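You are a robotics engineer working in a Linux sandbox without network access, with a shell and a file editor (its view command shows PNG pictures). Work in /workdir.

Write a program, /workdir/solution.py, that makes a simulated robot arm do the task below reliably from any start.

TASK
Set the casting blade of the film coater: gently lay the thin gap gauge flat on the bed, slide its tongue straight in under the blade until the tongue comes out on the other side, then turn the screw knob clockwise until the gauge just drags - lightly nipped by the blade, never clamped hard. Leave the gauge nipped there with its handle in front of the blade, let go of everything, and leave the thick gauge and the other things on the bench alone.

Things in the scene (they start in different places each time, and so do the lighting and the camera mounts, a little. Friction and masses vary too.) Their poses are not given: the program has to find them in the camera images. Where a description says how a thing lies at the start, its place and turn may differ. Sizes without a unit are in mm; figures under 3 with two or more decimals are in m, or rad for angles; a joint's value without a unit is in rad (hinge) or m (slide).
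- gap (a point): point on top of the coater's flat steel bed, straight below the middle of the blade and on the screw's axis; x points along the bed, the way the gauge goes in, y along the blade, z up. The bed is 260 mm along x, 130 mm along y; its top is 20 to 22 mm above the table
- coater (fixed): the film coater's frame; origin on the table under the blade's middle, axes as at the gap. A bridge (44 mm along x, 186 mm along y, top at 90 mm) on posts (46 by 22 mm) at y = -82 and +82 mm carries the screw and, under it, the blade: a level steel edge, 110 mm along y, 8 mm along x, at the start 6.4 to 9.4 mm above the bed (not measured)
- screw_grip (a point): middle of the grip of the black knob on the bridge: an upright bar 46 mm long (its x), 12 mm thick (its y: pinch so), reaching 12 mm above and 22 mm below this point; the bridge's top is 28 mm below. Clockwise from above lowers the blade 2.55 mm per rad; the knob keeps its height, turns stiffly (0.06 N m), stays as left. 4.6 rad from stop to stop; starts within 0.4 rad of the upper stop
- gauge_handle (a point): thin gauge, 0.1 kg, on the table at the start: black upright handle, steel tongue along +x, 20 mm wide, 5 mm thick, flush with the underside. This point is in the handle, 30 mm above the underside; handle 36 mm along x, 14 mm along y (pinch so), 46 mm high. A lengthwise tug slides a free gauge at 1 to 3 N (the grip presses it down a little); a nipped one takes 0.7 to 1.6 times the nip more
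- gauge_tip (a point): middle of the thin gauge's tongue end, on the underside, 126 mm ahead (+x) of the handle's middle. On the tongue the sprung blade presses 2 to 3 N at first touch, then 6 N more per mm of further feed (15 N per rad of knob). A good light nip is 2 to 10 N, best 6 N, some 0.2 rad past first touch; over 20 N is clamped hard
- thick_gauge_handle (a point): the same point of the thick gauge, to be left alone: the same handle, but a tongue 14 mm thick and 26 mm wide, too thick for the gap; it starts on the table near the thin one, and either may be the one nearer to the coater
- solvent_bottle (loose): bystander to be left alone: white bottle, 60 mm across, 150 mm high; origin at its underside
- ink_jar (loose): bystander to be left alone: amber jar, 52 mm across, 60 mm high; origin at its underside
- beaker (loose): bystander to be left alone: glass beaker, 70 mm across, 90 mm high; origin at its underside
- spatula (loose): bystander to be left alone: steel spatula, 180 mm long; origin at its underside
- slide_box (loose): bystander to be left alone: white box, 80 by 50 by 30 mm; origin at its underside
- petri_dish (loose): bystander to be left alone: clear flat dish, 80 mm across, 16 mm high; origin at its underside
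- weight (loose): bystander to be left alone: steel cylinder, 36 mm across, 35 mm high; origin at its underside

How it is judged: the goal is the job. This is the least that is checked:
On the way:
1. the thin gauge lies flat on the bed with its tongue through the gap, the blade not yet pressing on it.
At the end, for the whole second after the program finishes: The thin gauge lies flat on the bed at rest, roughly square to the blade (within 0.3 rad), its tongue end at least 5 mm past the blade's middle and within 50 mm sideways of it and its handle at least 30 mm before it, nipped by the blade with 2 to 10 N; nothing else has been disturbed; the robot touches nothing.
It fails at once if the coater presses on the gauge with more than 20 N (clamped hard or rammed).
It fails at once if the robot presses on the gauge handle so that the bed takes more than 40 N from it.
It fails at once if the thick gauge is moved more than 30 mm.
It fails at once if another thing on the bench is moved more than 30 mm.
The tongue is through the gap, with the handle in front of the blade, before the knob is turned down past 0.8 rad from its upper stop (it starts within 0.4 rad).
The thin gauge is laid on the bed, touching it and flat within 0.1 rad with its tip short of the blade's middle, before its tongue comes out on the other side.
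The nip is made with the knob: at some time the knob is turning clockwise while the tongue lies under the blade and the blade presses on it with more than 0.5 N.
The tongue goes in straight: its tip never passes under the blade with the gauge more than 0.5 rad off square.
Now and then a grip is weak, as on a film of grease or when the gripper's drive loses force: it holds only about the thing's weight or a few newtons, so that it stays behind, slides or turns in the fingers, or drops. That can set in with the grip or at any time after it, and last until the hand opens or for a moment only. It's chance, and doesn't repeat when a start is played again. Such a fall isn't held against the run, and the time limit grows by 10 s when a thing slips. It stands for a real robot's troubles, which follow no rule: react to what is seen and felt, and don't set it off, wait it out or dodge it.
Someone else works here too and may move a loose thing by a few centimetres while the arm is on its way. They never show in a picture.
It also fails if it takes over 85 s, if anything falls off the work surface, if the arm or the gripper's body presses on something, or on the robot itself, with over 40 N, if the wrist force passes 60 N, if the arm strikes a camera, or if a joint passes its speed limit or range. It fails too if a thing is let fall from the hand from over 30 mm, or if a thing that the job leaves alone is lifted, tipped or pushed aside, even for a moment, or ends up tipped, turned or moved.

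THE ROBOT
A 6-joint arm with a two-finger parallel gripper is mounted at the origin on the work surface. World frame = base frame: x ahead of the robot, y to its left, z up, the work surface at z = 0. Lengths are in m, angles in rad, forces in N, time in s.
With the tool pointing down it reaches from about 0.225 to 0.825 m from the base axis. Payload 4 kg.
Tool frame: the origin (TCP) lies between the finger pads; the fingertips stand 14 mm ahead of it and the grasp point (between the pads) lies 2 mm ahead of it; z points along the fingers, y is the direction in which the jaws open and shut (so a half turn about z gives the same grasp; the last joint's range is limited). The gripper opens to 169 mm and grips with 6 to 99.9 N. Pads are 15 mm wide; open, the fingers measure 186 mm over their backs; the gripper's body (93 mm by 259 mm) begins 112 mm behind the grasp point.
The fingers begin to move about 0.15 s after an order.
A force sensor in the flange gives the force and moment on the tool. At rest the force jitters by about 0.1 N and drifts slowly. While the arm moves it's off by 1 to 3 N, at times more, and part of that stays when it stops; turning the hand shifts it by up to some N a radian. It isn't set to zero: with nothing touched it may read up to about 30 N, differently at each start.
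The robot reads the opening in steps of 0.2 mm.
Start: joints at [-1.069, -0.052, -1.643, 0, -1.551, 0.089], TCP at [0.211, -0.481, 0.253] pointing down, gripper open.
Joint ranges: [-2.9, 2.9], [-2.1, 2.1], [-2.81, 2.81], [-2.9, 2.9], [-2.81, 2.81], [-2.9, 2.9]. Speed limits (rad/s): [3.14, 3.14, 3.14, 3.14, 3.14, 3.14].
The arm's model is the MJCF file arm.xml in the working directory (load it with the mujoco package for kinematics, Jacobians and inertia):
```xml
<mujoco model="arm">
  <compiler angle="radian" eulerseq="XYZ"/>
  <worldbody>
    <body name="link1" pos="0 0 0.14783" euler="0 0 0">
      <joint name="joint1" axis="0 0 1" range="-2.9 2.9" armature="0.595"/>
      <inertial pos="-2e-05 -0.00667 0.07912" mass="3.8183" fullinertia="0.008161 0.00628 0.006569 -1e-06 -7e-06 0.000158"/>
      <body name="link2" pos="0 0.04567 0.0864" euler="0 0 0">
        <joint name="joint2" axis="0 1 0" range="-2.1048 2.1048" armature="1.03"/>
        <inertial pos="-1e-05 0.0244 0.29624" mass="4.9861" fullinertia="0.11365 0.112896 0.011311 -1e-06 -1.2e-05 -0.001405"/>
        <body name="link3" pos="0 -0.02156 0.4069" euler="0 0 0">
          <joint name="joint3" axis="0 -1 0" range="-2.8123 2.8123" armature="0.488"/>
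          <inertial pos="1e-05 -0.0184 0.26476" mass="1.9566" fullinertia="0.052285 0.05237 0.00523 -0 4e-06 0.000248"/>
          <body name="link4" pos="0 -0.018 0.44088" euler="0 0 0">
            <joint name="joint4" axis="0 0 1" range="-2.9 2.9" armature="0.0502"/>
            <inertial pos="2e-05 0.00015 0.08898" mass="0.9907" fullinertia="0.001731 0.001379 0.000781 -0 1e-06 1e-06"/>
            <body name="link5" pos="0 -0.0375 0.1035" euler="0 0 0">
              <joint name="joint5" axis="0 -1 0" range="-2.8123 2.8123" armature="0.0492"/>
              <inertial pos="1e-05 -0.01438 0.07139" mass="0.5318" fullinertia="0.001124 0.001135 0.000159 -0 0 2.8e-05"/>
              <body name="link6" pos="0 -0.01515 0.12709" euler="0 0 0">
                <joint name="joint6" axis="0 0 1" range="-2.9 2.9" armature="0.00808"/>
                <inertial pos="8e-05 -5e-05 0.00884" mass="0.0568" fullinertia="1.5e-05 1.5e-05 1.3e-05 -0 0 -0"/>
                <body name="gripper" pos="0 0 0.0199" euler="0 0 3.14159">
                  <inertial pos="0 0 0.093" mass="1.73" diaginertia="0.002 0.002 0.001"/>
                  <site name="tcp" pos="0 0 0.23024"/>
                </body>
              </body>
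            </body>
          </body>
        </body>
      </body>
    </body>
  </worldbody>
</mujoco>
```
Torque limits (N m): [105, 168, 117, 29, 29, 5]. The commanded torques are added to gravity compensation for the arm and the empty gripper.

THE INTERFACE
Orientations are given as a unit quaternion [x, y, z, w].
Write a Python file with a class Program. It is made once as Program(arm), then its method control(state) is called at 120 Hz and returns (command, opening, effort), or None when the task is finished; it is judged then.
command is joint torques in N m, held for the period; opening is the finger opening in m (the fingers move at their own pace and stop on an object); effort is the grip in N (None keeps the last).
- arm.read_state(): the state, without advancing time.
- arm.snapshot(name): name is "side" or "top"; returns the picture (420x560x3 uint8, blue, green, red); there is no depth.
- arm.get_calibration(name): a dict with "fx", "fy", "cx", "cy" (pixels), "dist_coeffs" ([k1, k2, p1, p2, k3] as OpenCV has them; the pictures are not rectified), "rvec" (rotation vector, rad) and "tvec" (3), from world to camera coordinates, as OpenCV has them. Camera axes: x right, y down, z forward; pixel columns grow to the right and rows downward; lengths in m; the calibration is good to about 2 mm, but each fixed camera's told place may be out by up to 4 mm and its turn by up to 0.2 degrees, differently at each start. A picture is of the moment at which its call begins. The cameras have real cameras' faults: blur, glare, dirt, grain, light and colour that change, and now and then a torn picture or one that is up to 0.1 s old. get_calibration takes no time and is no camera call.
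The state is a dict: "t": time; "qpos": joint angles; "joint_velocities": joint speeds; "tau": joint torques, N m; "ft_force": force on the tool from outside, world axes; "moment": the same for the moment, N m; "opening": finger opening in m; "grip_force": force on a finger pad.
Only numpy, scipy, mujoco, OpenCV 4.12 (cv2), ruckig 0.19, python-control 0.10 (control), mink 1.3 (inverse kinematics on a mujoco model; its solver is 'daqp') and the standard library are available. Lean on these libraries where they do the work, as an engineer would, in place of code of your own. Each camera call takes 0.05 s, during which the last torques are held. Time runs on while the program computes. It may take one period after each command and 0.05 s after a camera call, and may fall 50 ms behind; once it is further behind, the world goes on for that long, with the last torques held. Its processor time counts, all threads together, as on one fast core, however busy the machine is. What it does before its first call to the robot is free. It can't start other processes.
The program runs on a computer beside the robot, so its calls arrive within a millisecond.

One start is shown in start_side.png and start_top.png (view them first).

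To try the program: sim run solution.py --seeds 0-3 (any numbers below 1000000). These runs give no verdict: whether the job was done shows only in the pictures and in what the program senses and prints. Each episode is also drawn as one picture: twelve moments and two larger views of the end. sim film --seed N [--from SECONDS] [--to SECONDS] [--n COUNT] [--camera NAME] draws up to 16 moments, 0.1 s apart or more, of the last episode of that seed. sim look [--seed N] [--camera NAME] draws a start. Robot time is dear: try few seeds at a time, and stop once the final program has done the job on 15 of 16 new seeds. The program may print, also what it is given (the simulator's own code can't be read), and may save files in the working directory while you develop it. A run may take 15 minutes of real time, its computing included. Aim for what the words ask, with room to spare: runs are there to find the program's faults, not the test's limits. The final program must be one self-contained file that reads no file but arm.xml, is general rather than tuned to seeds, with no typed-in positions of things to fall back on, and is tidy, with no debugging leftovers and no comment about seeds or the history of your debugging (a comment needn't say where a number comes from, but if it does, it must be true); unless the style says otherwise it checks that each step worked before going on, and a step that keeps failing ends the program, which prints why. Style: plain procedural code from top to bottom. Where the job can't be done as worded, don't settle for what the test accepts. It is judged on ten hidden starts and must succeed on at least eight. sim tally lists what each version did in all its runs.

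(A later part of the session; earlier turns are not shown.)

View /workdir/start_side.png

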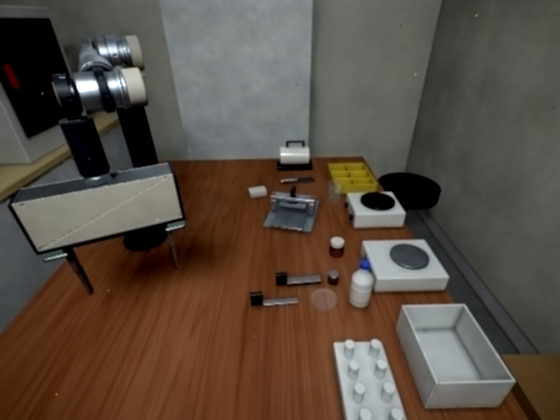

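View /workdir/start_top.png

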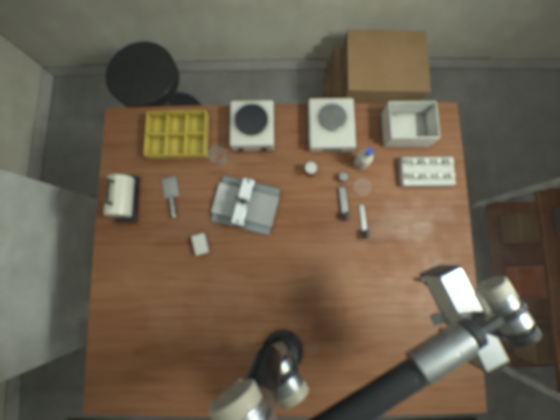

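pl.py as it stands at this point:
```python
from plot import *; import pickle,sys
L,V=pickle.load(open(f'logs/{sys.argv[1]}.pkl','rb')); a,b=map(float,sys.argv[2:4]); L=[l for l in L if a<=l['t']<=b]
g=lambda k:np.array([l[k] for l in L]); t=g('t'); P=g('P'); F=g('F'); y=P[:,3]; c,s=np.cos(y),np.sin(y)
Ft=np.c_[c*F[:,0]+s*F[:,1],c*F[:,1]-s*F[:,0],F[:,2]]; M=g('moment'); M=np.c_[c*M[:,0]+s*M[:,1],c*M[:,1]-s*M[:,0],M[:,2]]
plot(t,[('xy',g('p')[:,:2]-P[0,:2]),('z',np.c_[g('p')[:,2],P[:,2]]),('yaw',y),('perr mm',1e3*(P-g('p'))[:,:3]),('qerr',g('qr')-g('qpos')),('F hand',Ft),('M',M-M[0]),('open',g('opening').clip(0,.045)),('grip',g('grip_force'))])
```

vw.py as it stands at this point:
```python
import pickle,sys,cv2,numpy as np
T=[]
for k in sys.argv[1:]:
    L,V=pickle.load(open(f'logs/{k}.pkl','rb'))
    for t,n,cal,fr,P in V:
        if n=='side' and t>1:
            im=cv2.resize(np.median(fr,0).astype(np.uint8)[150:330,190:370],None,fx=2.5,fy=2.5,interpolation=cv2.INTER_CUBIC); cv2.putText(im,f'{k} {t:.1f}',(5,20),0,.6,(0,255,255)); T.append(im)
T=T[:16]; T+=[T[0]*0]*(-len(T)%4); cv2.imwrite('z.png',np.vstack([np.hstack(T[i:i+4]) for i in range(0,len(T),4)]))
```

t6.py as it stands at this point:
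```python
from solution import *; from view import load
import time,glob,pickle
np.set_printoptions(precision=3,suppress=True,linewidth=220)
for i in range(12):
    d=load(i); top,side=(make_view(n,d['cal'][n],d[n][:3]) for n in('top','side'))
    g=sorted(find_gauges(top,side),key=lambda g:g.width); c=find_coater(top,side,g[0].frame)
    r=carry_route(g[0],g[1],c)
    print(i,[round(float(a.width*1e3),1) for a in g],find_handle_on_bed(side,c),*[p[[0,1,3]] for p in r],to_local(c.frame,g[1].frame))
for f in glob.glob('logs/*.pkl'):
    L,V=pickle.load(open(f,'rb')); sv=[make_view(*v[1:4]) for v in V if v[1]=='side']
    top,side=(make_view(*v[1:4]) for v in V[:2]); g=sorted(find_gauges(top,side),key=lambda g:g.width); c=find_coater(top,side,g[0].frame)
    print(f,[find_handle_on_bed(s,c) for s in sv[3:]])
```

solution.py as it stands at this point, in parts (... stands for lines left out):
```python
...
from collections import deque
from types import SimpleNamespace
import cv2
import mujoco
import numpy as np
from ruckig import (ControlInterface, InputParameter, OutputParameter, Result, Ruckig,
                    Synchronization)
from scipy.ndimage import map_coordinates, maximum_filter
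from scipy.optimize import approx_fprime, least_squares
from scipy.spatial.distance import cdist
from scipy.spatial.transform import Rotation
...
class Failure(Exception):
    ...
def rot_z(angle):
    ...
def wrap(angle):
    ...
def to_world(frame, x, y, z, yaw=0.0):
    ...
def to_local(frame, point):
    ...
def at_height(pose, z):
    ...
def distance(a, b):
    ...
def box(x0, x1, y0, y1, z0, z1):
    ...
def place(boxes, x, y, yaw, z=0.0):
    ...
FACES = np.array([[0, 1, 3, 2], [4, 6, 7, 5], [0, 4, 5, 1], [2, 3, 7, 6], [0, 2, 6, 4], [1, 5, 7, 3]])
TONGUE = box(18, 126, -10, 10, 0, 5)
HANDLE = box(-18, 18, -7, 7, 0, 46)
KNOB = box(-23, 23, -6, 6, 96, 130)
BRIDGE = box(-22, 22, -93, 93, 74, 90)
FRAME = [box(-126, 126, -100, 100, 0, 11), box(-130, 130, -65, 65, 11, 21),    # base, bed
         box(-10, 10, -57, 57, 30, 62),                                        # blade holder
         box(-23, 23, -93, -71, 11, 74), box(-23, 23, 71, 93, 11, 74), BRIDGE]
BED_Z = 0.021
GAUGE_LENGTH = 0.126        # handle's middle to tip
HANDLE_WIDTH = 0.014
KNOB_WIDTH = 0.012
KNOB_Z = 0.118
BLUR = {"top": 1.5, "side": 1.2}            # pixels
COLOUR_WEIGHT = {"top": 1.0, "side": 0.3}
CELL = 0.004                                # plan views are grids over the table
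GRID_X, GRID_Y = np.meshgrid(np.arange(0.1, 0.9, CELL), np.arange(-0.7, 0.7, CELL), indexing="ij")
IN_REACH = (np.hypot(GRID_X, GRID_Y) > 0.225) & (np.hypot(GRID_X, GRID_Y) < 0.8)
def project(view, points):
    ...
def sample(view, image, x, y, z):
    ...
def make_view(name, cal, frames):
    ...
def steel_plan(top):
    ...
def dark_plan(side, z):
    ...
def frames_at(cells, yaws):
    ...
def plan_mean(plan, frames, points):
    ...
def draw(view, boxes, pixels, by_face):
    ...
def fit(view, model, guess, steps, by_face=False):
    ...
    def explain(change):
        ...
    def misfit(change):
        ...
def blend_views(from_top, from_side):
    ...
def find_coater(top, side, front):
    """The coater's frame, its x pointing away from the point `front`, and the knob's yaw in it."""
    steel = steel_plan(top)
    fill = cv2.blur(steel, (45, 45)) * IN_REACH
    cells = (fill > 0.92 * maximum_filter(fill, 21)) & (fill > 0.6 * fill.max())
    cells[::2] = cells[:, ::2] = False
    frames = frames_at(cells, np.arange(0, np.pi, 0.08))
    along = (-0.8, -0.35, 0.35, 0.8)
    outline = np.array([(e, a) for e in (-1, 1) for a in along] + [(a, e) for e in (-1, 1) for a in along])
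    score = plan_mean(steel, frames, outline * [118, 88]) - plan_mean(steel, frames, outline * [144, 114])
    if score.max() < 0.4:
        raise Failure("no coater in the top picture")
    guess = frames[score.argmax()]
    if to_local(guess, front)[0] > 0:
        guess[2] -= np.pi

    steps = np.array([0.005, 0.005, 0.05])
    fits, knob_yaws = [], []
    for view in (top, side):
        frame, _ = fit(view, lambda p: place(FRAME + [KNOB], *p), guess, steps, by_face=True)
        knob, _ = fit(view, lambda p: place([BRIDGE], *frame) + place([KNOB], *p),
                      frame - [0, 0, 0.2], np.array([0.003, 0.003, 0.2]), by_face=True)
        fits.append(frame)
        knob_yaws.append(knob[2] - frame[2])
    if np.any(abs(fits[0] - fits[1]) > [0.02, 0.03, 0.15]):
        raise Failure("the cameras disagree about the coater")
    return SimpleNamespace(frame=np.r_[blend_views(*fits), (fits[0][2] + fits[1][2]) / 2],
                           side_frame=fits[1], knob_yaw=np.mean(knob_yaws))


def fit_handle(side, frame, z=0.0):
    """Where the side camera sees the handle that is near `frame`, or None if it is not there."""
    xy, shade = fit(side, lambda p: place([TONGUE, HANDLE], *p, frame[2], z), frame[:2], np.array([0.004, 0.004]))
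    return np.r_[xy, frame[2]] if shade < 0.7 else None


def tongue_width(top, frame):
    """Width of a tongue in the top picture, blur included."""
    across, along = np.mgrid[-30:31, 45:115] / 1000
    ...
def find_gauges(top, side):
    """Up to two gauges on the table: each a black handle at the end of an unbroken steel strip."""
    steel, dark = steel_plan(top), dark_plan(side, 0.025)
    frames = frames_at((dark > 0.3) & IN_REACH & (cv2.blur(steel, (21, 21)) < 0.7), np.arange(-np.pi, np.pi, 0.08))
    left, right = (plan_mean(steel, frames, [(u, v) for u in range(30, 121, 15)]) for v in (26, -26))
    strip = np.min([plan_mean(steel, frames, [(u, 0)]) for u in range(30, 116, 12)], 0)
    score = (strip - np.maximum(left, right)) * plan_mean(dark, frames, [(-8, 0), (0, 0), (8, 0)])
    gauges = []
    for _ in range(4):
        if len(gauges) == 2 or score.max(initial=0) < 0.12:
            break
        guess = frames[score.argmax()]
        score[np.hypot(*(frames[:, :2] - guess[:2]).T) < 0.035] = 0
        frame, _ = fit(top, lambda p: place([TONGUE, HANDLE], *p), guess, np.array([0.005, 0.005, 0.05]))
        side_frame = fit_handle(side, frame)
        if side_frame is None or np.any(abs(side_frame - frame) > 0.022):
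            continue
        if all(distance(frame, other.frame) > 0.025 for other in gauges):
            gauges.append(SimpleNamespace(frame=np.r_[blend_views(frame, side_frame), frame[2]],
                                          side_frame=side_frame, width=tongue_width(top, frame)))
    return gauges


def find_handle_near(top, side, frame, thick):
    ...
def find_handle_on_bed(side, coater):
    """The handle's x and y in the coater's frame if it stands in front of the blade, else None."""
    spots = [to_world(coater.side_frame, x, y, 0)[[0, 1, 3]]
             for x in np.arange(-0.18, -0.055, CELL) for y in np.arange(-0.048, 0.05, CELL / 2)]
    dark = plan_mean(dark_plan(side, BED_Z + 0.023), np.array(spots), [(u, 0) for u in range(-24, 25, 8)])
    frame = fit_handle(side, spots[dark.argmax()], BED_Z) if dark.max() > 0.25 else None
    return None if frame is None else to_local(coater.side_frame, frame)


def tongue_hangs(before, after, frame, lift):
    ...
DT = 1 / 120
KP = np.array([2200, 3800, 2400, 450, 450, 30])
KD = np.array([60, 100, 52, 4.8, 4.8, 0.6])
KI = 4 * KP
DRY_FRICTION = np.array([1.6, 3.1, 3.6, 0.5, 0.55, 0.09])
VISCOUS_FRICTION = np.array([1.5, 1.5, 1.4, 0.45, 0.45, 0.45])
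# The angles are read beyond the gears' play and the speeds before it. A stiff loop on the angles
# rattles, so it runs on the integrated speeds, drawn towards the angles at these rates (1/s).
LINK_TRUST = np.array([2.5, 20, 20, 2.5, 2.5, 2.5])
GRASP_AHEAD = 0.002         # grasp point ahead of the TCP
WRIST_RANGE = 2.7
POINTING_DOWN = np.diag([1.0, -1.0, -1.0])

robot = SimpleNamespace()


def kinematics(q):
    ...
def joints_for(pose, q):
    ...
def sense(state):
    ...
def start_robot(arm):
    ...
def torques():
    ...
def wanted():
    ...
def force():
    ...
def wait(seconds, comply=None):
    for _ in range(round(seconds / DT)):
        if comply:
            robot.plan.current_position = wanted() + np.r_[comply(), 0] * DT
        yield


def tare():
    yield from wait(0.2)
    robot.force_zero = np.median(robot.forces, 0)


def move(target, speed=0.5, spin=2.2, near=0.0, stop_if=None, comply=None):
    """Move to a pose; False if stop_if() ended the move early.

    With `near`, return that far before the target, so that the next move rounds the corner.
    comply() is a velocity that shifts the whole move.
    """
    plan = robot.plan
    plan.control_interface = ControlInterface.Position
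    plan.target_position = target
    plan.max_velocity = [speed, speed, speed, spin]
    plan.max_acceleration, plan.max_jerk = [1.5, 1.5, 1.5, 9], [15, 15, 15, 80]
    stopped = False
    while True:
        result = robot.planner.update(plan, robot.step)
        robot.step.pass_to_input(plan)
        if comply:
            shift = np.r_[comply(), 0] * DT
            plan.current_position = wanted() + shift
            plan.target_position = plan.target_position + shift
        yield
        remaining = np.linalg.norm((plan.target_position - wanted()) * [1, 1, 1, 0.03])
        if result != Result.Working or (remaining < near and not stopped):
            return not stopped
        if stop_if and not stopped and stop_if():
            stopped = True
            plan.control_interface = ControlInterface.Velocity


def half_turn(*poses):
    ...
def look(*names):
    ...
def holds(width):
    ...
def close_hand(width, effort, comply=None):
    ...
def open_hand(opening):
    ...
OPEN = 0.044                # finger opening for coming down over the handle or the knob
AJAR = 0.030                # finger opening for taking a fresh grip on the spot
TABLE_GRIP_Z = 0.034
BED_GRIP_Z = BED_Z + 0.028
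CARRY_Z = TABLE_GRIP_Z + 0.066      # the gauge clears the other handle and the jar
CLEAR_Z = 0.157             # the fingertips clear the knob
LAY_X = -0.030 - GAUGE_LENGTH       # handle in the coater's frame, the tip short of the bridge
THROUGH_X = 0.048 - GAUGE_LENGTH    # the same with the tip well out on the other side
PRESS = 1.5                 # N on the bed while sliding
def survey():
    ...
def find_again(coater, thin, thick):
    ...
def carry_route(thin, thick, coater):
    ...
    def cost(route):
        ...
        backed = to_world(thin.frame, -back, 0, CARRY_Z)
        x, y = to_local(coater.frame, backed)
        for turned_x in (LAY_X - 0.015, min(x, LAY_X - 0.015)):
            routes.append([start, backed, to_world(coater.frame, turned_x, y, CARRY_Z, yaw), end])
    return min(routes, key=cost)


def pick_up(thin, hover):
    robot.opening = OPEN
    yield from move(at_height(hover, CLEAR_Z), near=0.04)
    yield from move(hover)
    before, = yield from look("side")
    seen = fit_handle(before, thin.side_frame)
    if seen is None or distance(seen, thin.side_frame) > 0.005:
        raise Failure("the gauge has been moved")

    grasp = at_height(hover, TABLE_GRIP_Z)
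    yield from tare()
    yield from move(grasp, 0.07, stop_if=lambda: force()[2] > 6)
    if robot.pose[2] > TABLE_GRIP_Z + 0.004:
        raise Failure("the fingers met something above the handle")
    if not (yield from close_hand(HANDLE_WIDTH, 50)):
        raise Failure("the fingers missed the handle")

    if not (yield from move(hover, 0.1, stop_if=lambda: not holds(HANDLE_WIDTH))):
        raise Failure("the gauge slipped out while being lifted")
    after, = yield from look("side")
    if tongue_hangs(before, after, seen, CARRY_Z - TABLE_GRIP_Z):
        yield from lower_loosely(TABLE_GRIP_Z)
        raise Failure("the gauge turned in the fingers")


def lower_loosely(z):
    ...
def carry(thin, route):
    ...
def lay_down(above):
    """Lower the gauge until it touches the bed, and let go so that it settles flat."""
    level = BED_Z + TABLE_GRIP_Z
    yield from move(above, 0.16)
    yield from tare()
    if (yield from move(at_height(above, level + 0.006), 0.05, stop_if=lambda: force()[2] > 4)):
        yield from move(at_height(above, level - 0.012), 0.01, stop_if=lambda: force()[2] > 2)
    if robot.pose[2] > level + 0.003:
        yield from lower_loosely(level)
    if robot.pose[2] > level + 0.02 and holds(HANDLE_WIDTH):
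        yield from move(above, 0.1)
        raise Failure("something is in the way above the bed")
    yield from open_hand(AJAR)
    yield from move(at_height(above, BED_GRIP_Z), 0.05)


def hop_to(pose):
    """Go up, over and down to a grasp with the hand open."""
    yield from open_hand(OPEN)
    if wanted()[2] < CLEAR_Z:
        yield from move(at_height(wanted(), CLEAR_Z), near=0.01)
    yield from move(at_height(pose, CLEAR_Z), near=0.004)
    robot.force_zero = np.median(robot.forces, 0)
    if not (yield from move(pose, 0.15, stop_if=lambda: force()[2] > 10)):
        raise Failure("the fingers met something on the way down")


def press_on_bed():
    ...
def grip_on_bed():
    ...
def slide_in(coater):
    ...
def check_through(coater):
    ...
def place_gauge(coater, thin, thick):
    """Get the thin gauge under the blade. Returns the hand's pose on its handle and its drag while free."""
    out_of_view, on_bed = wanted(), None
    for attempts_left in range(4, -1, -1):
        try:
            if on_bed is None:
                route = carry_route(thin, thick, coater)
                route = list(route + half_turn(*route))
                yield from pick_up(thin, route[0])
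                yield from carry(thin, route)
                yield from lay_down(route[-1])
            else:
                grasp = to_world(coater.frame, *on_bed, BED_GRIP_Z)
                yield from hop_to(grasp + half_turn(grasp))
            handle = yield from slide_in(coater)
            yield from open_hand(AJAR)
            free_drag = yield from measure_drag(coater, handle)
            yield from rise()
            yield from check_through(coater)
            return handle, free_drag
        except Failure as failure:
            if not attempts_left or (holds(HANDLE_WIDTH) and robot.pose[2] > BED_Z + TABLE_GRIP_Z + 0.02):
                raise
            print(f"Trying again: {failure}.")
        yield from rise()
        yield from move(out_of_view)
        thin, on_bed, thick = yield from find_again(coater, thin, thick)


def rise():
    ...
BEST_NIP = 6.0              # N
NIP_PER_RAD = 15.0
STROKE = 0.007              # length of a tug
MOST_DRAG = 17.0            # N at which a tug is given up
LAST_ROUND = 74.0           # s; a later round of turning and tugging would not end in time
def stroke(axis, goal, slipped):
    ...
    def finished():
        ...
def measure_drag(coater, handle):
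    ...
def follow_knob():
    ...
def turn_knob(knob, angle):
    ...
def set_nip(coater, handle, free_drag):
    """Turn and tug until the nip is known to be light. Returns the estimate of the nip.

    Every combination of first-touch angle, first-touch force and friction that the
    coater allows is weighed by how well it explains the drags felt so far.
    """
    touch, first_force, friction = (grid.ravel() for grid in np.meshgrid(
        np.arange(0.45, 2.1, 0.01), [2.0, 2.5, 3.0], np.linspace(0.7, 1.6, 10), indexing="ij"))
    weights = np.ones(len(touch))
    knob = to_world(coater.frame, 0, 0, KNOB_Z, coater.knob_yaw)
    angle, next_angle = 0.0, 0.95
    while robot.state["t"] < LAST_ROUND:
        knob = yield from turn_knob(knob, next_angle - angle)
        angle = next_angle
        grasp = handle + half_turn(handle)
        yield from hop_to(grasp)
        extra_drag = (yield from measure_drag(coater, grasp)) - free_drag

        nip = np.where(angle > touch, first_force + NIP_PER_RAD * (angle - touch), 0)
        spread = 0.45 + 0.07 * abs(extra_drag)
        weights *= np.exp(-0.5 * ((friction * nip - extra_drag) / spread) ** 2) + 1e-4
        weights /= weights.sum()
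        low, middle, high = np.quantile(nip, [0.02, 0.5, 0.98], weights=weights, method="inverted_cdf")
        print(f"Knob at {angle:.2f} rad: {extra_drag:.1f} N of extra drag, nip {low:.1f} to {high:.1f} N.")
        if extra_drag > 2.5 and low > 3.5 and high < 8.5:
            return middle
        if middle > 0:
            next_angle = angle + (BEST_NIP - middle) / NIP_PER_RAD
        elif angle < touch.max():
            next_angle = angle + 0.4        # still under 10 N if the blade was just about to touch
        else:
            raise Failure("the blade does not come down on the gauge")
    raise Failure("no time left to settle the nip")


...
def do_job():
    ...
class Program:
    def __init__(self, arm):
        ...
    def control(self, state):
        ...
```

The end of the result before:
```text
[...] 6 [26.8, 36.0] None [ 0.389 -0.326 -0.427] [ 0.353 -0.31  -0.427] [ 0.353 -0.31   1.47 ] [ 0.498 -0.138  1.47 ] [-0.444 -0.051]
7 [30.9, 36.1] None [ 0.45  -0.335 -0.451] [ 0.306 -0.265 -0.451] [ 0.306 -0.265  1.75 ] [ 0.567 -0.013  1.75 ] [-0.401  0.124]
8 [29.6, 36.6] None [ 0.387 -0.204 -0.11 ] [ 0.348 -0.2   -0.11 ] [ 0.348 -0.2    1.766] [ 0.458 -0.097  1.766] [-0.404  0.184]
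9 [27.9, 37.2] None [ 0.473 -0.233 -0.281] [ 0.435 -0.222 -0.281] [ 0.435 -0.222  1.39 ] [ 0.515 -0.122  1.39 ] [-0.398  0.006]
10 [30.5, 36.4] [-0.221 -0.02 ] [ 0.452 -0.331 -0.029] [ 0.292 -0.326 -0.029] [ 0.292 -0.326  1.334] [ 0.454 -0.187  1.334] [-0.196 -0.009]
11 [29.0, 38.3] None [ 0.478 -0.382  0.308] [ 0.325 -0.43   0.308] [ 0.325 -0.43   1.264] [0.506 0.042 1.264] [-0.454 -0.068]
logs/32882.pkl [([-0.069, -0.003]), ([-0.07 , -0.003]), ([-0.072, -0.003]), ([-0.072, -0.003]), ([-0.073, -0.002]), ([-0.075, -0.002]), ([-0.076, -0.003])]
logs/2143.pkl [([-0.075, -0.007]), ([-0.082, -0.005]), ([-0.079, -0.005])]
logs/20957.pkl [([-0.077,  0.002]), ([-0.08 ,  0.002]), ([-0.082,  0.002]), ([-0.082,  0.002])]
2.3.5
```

```bash
cd /workdir; python - <<'E'
s=open('solution.py').read()
s=s.replace('''    dark = plan_mean(dark_plan(side, BED_Z + 0.023), np.array(spots), [(u, 0) for u in range(-24, 25, 8)])
    frame = fit_handle(side, spots[dark.argmax()], BED_Z) if dark.max() > 0.25 else None
''','''    darkened = dark_plan(side, BED_Z + 0.023) - dark_plan(coater.empty_view, BED_Z + 0.023)
    dark = plan_mean(darkened, np.array(spots), [(u, 0) for u in range(-24, 25, 8)])
    frame = fit_handle(side, spots[dark.argmax()], BED_Z) if dark.max() > 0.2 else None
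''')
s=s.replace("side_frame=fits[1], knob_yaw","side_frame=fits[1], empty_view=side, knob_yaw")
open('solution.py','w').write(s)
E
cat >> devtail.py <<'E'
_md=measure_drag
def measure_drag(c,h):
    r=yield from _md(c,h); print(f"  drag {r:.2f} t {robot.state['t']:.1f}"); return r
_fb=find_handle_on_bed
def find_handle_on_bed(s,c):
    r=_fb(s,c); print('  on bed',None if r is None else np.round(r*1e3),f"t {robot.state['t']:.1f}"); return r
E
cat solution.py devtail.py > dev.py; sim run dev.py --seeds 2-5 2>&1 | cut -c1-260
```

```text
seed 2: ran (81.17 s, 0.6 s of it while the program computed)
  peaks (forces smoothed over 0.04 s; joint_speed as a share of its limit): {'wrist_N': 18.09, 'joint_speed': 0.8}; upsets: ['gauge was moved 19 mm at 1.1 s']
  printed:
    Trying again: the gauge has been moved.
      drag 1.90 t 20.5
      on bed [-75.  -4.] t 21.4
      drag 1.63 t 29.3
    Knob at 0.95 rad: -0.3 N of extra drag, nip 0.0 to 0.0 N.
      drag 1.55 t 37.5
    Knob at 1.35 rad: -0.4 N of extra drag, nip 0.0 to 0.0 N.
      drag 7.67 t 46.2
    Knob at 1.75 rad: 5.8 N of extra drag, nip 3.1 to 8.4 N.
      drag 8.75 t 54.4
    Knob at 1.79 rad: 6.8 N of extra drag, nip 3.9 to 9.2 N.
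      drag 8.81 t 62.5
    Knob at 1.79 rad: 6.9 N of extra drag, nip 3.9 to 9.2 N.
      drag 8.46 t 70.5
    Knob at 1.79 rad: 6.6 N of extra drag, nip 4.0 to 9.2 N.
      drag 8.69 t 78.5
    Knob at 1.79 rad: 6.8 N of extra drag, nip 4.0 to 9.2 N.
    Stopped: no time left to settle the nip.
    log 32882
seed 3: ran (23.44 s, 1.18 s of it while the program computed)
  peaks (forces smoothed over 0.04 s; joint_speed as a share of its limit): {'wrist_N': 47.92, 'joint_speed': 0.4}; upsets: ['gauge was moved 25 mm at 1.1 s']
  printed:
    Trying again: the gauge has been moved.
    Trying again: the fingers met something above the handle.
    Trying again: the fingers met something above the handle.
    Trying again: the fingers met something above the handle.
    Stopped: the fingers met something above the handle.
    log 7993
seed 4: ran (78.73 s, 0.47 s of it while the program computed)
  peaks (forces smoothed over 0.04 s; joint_speed as a share of its limit): {'wrist_N': 9.83, 'joint_speed': 0.8}
  printed:
      drag 2.02 t 16.2
      on bed [-80.   2.] t 17.1
      drag 6.09 t 25.4
    Knob at 0.95 rad: 4.1 N of extra drag, nip 2.4 to 7.1 N.
      drag 8.17 t 33.8
    Knob at 1.07 rad: 6.1 N of extra drag, nip 4.3 to 9.1 N.
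      drag 8.76 t 42.0
    Knob at 1.07 rad: 6.7 N of extra drag, nip 4.2 to 9.2 N.
      drag 8.10 t 50.2
    Knob at 1.07 rad: 6.1 N of extra drag, nip 4.1 to 9.2 N.
      drag 8.18 t 58.4
    Knob at 1.07 rad: 6.2 N of extra drag, nip 4.1 to 9.2 N.
      drag 8.18 t 66.7
    Knob at 1.07 rad: 6.2 N of extra drag, nip 4.0 to 9.1 N.
    Trying again: the grip slipped during a tug.
      drag 8.40 t 76.1
    Knob at 1.07 rad: 6.4 N of extra drag, nip 4.0 to 9.1 N.
    Stopped: no time left to settle the nip.
    log 8712
seed 5: ran (53.2 s, 0.7 s of it while the program computed)
  peaks (forces smoothed over 0.04 s; joint_speed as a share of its limit): {'wrist_N': 15.03, 'joint_speed': 0.79}
  printed:
      drag 1.40 t 16.7
      on bed [-81.   1.] t 17.6
      drag 1.44 t 25.5
    Knob at 0.95 rad: 0.0 N of extra drag, nip 0.0 to 0.0 N.
      drag 1.73 t 33.8
    Knob at 1.35 rad: 0.3 N of extra drag, nip 0.0 to 0.0 N.
      drag 9.41 t 42.6
    Knob at 1.75 rad: 8.0 N of extra drag, nip 4.2 to 8.7 N.
      drag 8.99 t 50.8
    Knob at 1.72 rad: 7.6 N of extra drag, nip 4.2 to 8.5 N.
      on bed [-87.   0.] t 51.6
    Done: the gauge is nipped with about 6.1 N.
    log 14475
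seed 2 drawn, picture: /workdir/pics/film_22_2.png
seed 3 drawn, picture: /workdir/pics/film_22_3.png
seed 4 drawn, picture: /workdir/pics/film_22_4.png
seed 5 drawn, picture: /workdir/pics/film_22_5.png
4 run
```

```bash
cd /workdir; python pl.py 7993 0 12; python vw.py 7993; sim film --seed 3 --from 4 --to 9 --n 8
```

View /workdir/p.png

View /workdir/z.png

```text
picture: /workdir/pics/part_0_3.png
```

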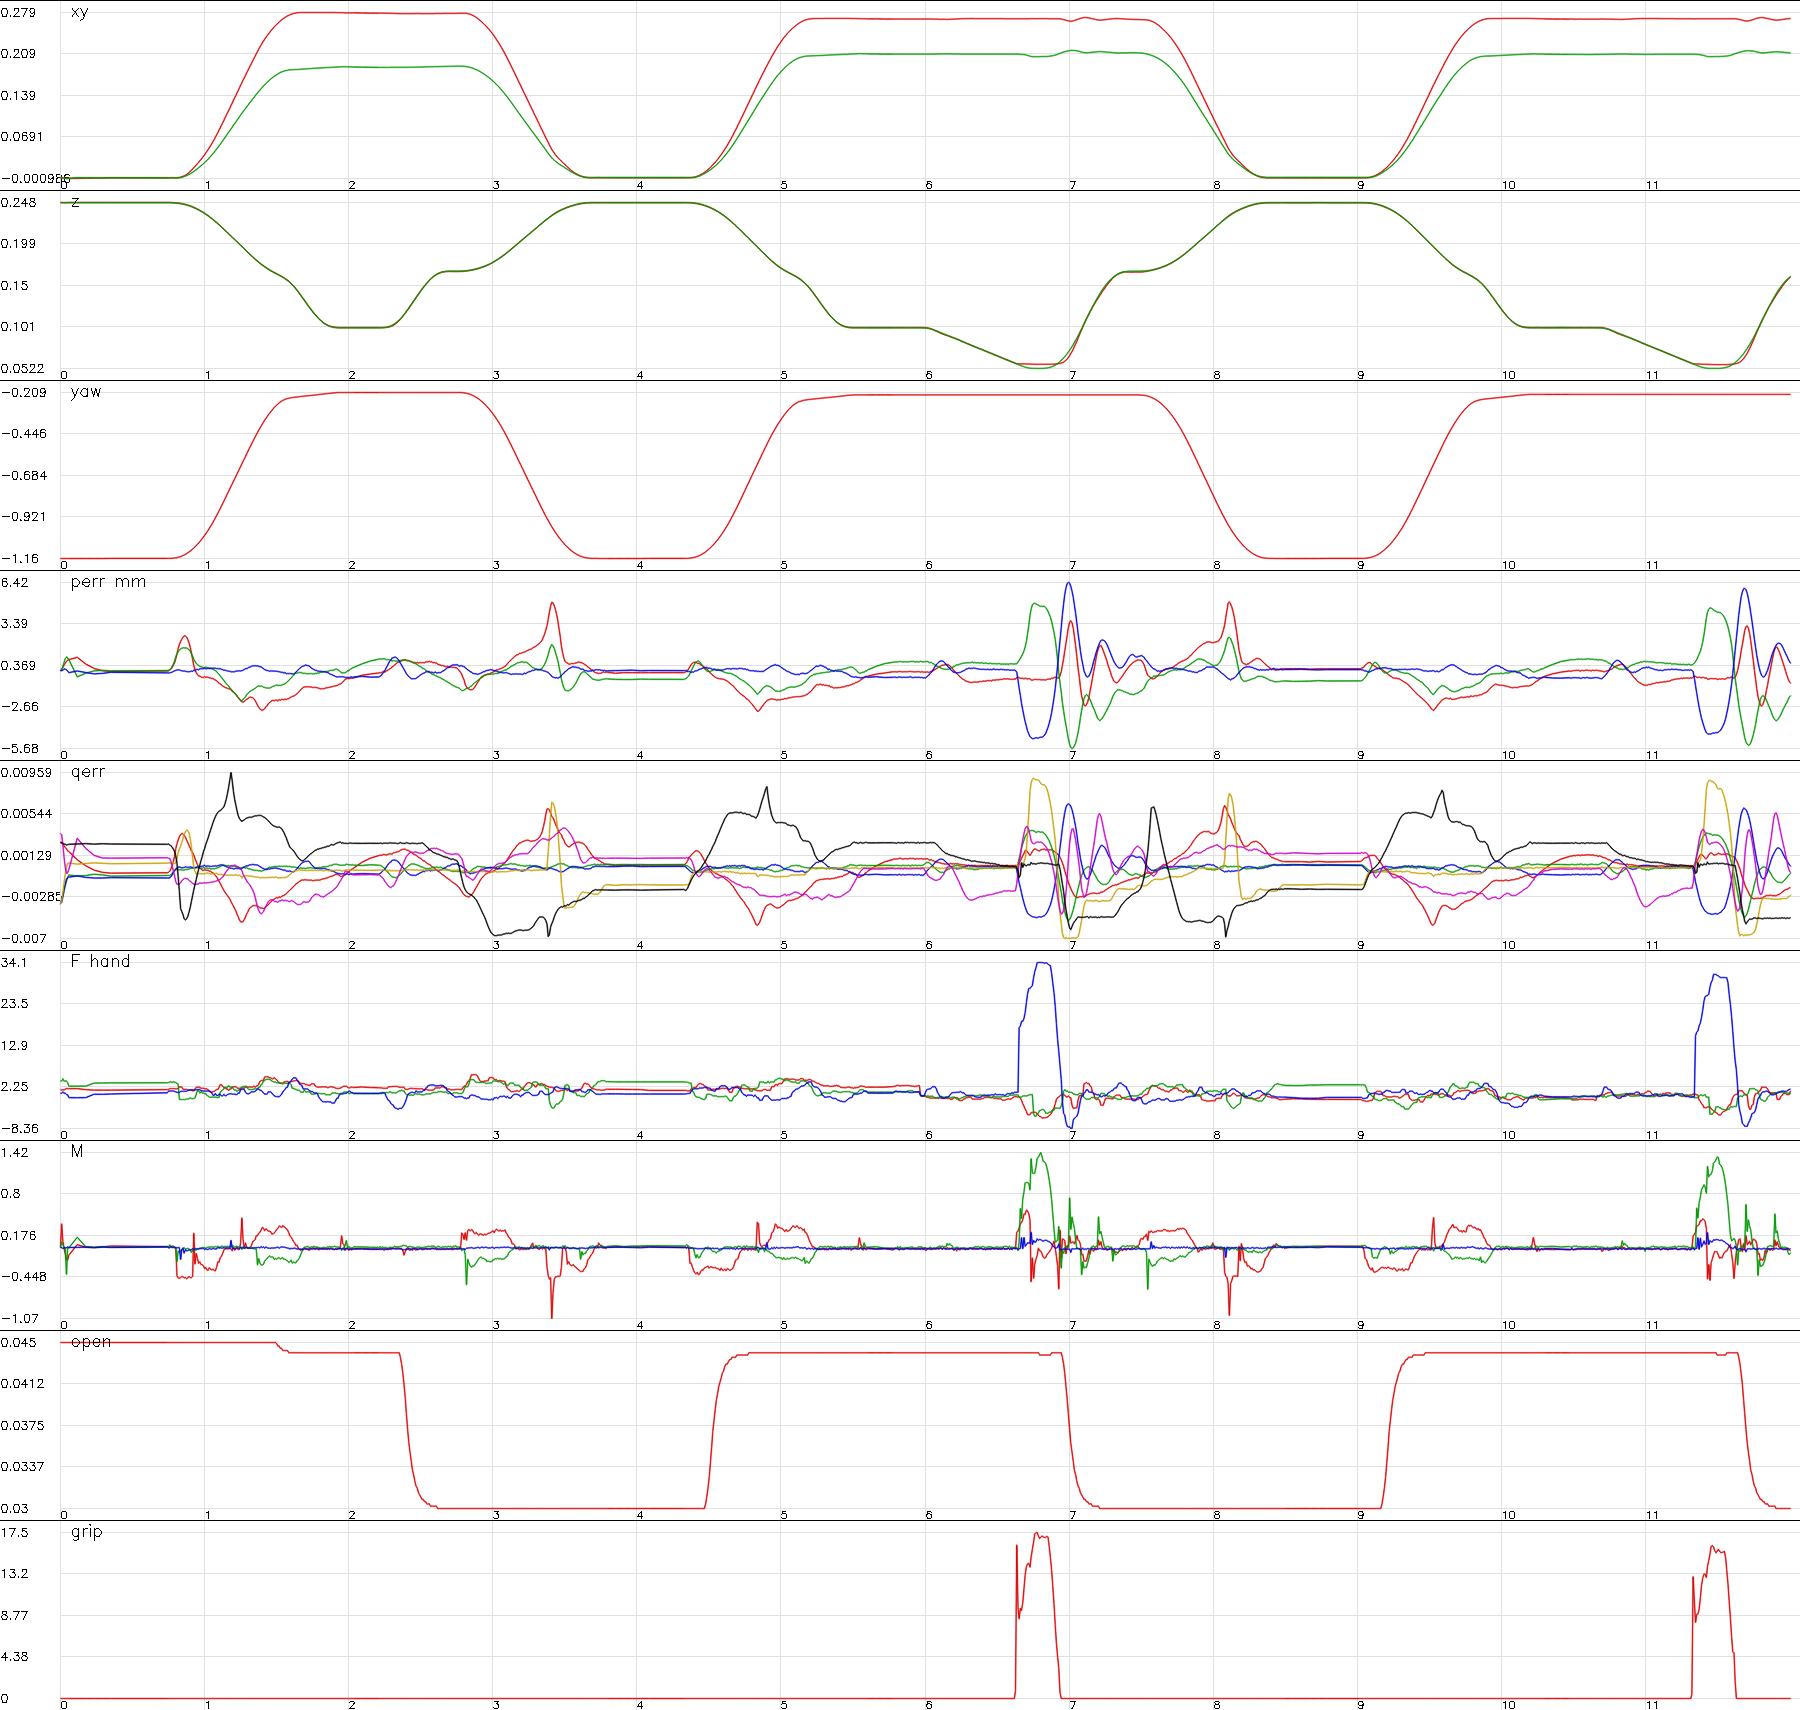

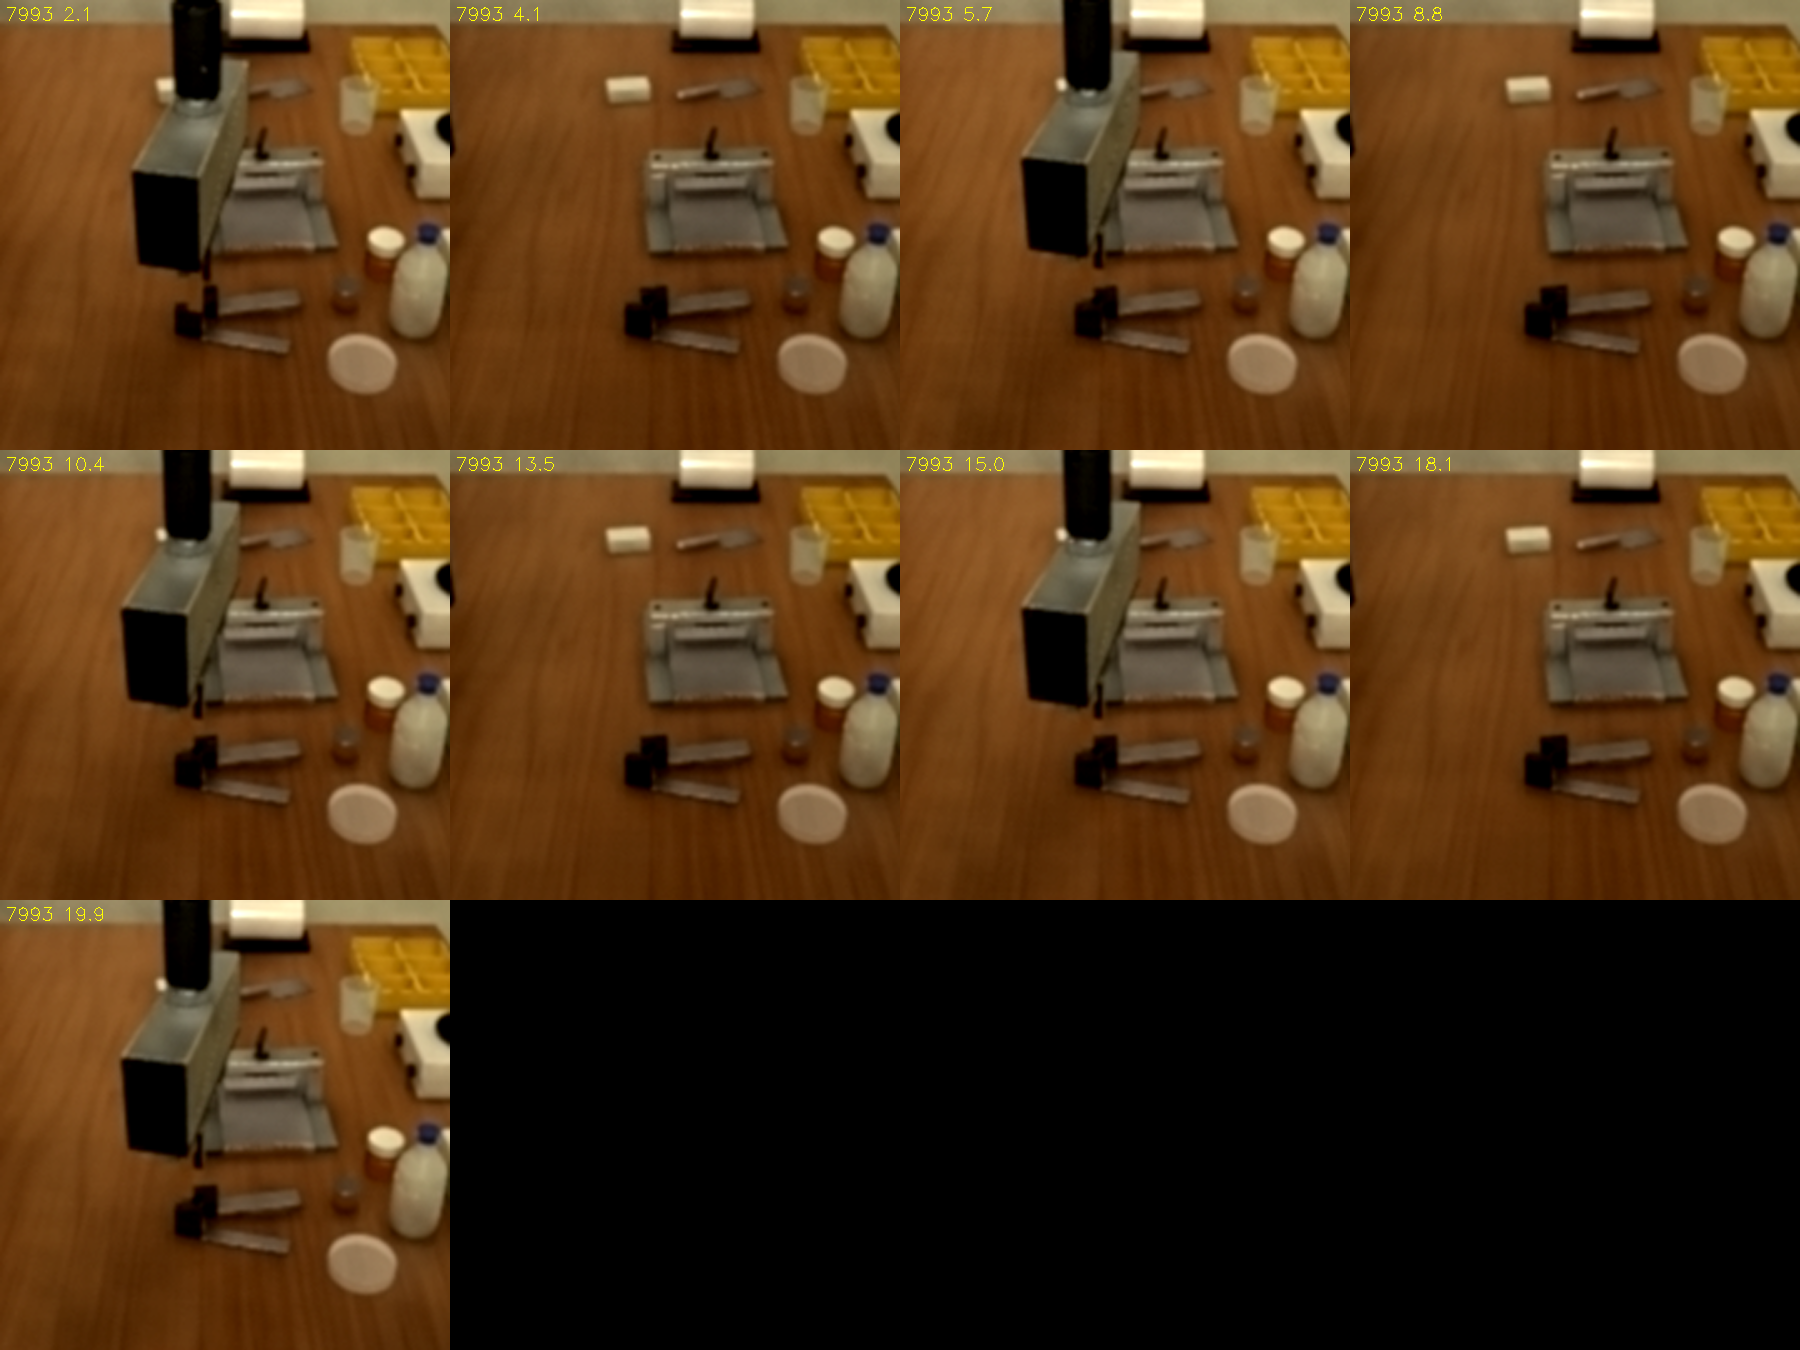

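```bash
cd /workdir; python - <<'E'
s=open('solution.py').read()
def rep(a,b,n=1):
    global s
    assert s.count(a)>=1,a
    s=s.replace(a,b)
rep('''            plan.control_interface = ControlInterface.Velocity
''','''            plan.control_interface = ControlInterface.Velocity
            plan.max_acceleration, plan.max_jerk = [3, 3, 3, 15], [150, 150, 150, 500]
''')
a=s.index("def pick_up"); b=s.index("    if not (yield from close_hand(HANDLE_WIDTH, 50))")
s=s[:a]+'''def straddle(thin, thick):
    """Opening and sideways shift that put the nearer finger midway between the two handles."""
    line = np.array([to_local(thin.frame, to_world(thick.frame, x, 0, 0)) for x in np.linspace(-0.018, 0.018, 7)])
    beside = line[abs(line[:, 0]) < 0.022, 1]
    if not len(beside):
        return OPEN, 0.0
    most = (OPEN - HANDLE_WIDTH) / 2
    near = np.clip((abs(beside).min() - HANDLE_WIDTH - FINGER_THICKNESS) / 2, 0.003, most)
    far = min(near + 0.006, most)
    return HANDLE_WIDTH + near + far, -np.sign(beside[0]) * (far - near) / 2


def come_down(grasp):
    """Lower the open fingers over a handle or the knob; False, and back above it, if they land on something."""
    above = at_height(grasp, grasp[2] + 0.034)
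    yield from move(above, 0.3)
    yield from tare(0.08)
    if (yield from move(grasp, 0.04, stop_if=lambda: force()[2] > 6)):
        return True
    yield from move(above, 0.1)
    return False


def pick_up(thin, thick, hover):
    robot.opening, shift = straddle(thin, thick)
    yield from move(at_height(hover, CLEAR_Z), near=0.04)
    yield from move(hover)
    before, = yield from look("side")
    seen = fit_handle(before, thin.side_frame, behind=thick.side_frame)
    if seen is None or distance(seen, thin.side_frame) > 0.006:
        raise Failure("the gauge has been moved")

    for nudge in (0.0, 0.004, -0.004):
        if (yield from come_down(np.r_[to_world(thin.frame, 0, shift + nudge, TABLE_GRIP_Z)[:3], hover[3]])):
            break
    else:
        raise Failure("the fingers do not fit beside the handle")
'''+s[b:]
rep("pick_up(thin, route[0])","pick_up(thin, thick, route[0])")
rep('''    if not (yield from move(hover, 0.1, stop_if=lambda: not holds(HANDLE_WIDTH))):''','''    if not (yield from move(hover, 0.1, stop_if=lambda: not holds(HANDLE_WIDTH))):''')
rep('''def tare():
    yield from wait(0.2)
    robot.force_zero = np.median(robot.forces, 0)''','''def tare(seconds=0.15):
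    yield from wait(seconds)
    robot.force_zero = np.median(list(robot.forces)[-round(seconds / DT):], 0)''')
rep('''    robot.force_zero = np.median(robot.forces, 0)
    if not (yield from move(pose, 0.15, stop_if=lambda: force()[2] > 10)):
''','''    if not (yield from come_down(pose)):
''')
rep('''    yield from open_hand(AJAR)
    yield from move(at_height(wanted(), CLEAR_Z + 0.01))''','''    yield from open_hand(max(robot.opening, AJAR))
    yield from move(at_height(wanted(), CLEAR_Z + 0.01))''')
rep("WRIST_RANGE = 2.7","FINGER_THICKNESS = 0.0085\nWRIST_RANGE = 2.7")
rep('''def fit_handle(side, frame, z=0.0):
    """Where the side camera sees the handle that is near `frame`, or None if it is not there."""
    xy, shade = fit(side, lambda p: place([TONGUE, HANDLE], *p, frame[2], z), frame[:2], np.array([0.004, 0.004]))
''','''def fit_handle(side, frame, z=0.0, other=None):
    """Where the side camera sees the handle that is near `frame`, or None if it is not there.

    `other` is the frame of the other gauge, whose handle may overlap this one in the picture.
    """
    backdrop = [] if other is None else place([HANDLE], *other)
    xy, shade = fit(side, lambda p: backdrop + place([TONGUE, HANDLE], *p, frame[2], z),
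                    frame[:2], np.array([0.004, 0.004]))
''')
rep("behind=thick","other=thick")
rep('''            gauges.append(SimpleNamespace(frame=np.r_[blend_views(frame, side_frame), frame[2]],
                                          side_frame=side_frame, width=tongue_width(top, frame)))
    return gauges
''','''            gauges.append(SimpleNamespace(frame=frame, side_frame=side_frame, width=tongue_width(top, frame)))
    for gauge, other in zip(gauges, gauges[::-1]):
        apart = fit_handle(side, gauge.frame, other=other.side_frame) if other is not gauge else None
        if apart is not None:
            gauge.side_frame = apart
        gauge.frame = np.r_[blend_views(gauge.frame, gauge.side_frame), gauge.frame[2]]
    return gauges
''')
rep("spread = 0.45 + 0.07 *","spread = 0.4 + 0.05 *")
rep('''        if extra_drag > 2.5 and low > 3.5 and high < 8.5:
            return middle
        if middle > 0:
            next_angle = angle + (BEST_NIP - middle) / NIP_PER_RAD
''','''        short = BEST_NIP - (low + high) / 2
        if extra_drag > 2.5 and low > 3.0 and high < 9.0:
            return middle
        if middle > 0:
            next_angle = angle + short / NIP_PER_RAD
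''')
open('solution.py','w').write(s)
E
cat > t8.py <<'E'
from solution import *; import pickle,sys
np.set_printoptions(precision=4,suppress=True,linewidth=220)
L,V=pickle.load(open('logs/7993.pkl','rb')); T=[]
for i,v in enumerate(V):
  if v[1]=='top':
    top,side=(make_view(*v[1:4]) for v in V[i:i+2]); g=sorted(find_gauges(top,side),key=lambda g:g.width)
    print(*[(a.frame,a.side_frame-a.frame,a.width) for a in g],to_local(g[0].frame,g[1].frame),straddle(*g),fit_handle(make_view(*V[i+2][1:4]),g[0].side_frame,other=g[1].side_frame)-g[0].side_frame)
    T.append(cv2.resize(v[3][0][160:240,300:400],None,fx=5,fy=5,interpolation=cv2.INTER_CUBIC))
cv2.imwrite('z.png',np.hstack(T[:2]))
E
python t8.py | sed 's/array//g;s/np.float..//g'; python t6.py | cut -c1-40;  sim tally
```

View /workdir/z.png

```text
(([ 0.4895, -0.2928, -0.209 ]), ([0.0008, 0.0009, 0.    ]), (0.029907985)) (([ 0.4943, -0.2375,  0.188 ]), ([-0.0004,  0.0078,  0.    ]), (0.036623742)) [-0.0068  0.0552] ((0.04301313978928204), (-0.000493430105358978)) [-0.0109  0.021   0.    ]
(([ 0.478 , -0.2706, -0.2232]), ([0.0012, 0.0006, 0.    ]), (0.029761376)) (([ 0.4943, -0.2384,  0.203 ]), ([-0.0006,  0.0076,  0.    ]), (0.036887888)) [0.0088 0.035 ] ((0.026000000000000002), (-0.0030000000000000005)) [-0.0001  0.0003  0.    ]
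(([ 0.478 , -0.2709, -0.2202]), ([0.0012, 0.0007, 0.    ]), (0.029745674)) (([ 0.4938, -0.2377,  0.1937]), ([-0.0002,  0.0075,  0.    ]), (0.036695812)) [0.0081 0.0358] ((0.026061615908481536), (-0.0029999999999999996)) [-0.      0.0004  0.    ]
(([ 0.4779, -0.2707, -0.2214]), ([0.0013, 0.0006, 0.    ]), (0.030118125)) (([ 0.4938, -0.2369,  0.1838]), ([-0.0003,  0.0076,  0.    ]), (0.036314864)) [0.0081 0.0364] ((0.026828914933667368), (-0.0029999999999999996)) [0.     0.0003 0.    ]
(([ 0.478 , -0.2706, -0.2228]), ([0.0012, 0.0006, 0.    ]), (0.029858187)) (([ 0.4938, -0.2363,  0.176 ]), ([-0.0003,  0.0075,  0.    ]), (0.036711086)) [0.0078 0.037 ] ((0.02747561654898694), (-0.003)) [0.     0.0003 0.    ]
0 [27.5, 36.7] None [ 0.424 -0.269  0.54
1 [26.1, 32.4] None [ 0.394 -0.296 -0.19
2 [29.5, 36.0] None [ 0.487 -0.264 -0.01
3 [30.0, 36.4] None [ 0.489 -0.293 -0.20
4 [25.1, 31.7] None [ 0.364 -0.291  0.02
5 [28.9, 36.6] None [ 0.415 -0.346 -0.33
6 [26.8, 36.0] None [ 0.389 -0.326 -0.42
7 [30.9, 36.1] None [ 0.45  -0.335 -0.45
8 [29.6, 36.6] None [ 0.387 -0.204 -0.11
9 [27.9, 37.2] None [ 0.473 -0.234 -0.28
10 [30.5, 36.4] None [ 0.452 -0.331 -0.0
11 [29.0, 38.3] None [ 0.477 -0.382  0.3
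logs/32882.pkl [None, None, array([-0.07
logs/2143.pkl [array([-0.075, -0.007]), 
logs/8712.pkl [array([-0.08 ,  0.002])]
logs/7993.pkl [None, None, None, None, N
logs/14475.pkl [array([-0.081,  0.001]),
logs/20957.pkl [array([-0.079,  0.002]),
version 1, grab.py: 12 runs, on seeds 0-11; peak wrist force 1 N, highest fall 0 mm, largest shift of a thing to be left alone 0 mm
version 2, c1.py: 1 runs, on seeds 0; peak wrist force 0 N, highest fall 0 mm, largest shift of a thing to be left alone 0 mm
version 3, c1.py: 1 runs, on seeds 0; peak wrist force 14 N, highest fall 0 mm, largest shift of a thing to be left alone 0 mm
version 4, dev.py: 2 runs, on seeds 0-1; peak wrist force 14 N, highest fall 0 mm, largest shift of a thing to be left alone 0 mm
version 5, dev.py: 2 runs, on seeds 1-2; peak wrist force 15 N, highest fall 0 mm, largest shift of a thing to be left alone 0 mm
version 6, dev.py: 4 runs, on seeds 2-5; peak wrist force 48 N, highest fall 0 mm, largest shift of a thing to be left alone 3 mm
The program as it stands hasn't run.
```

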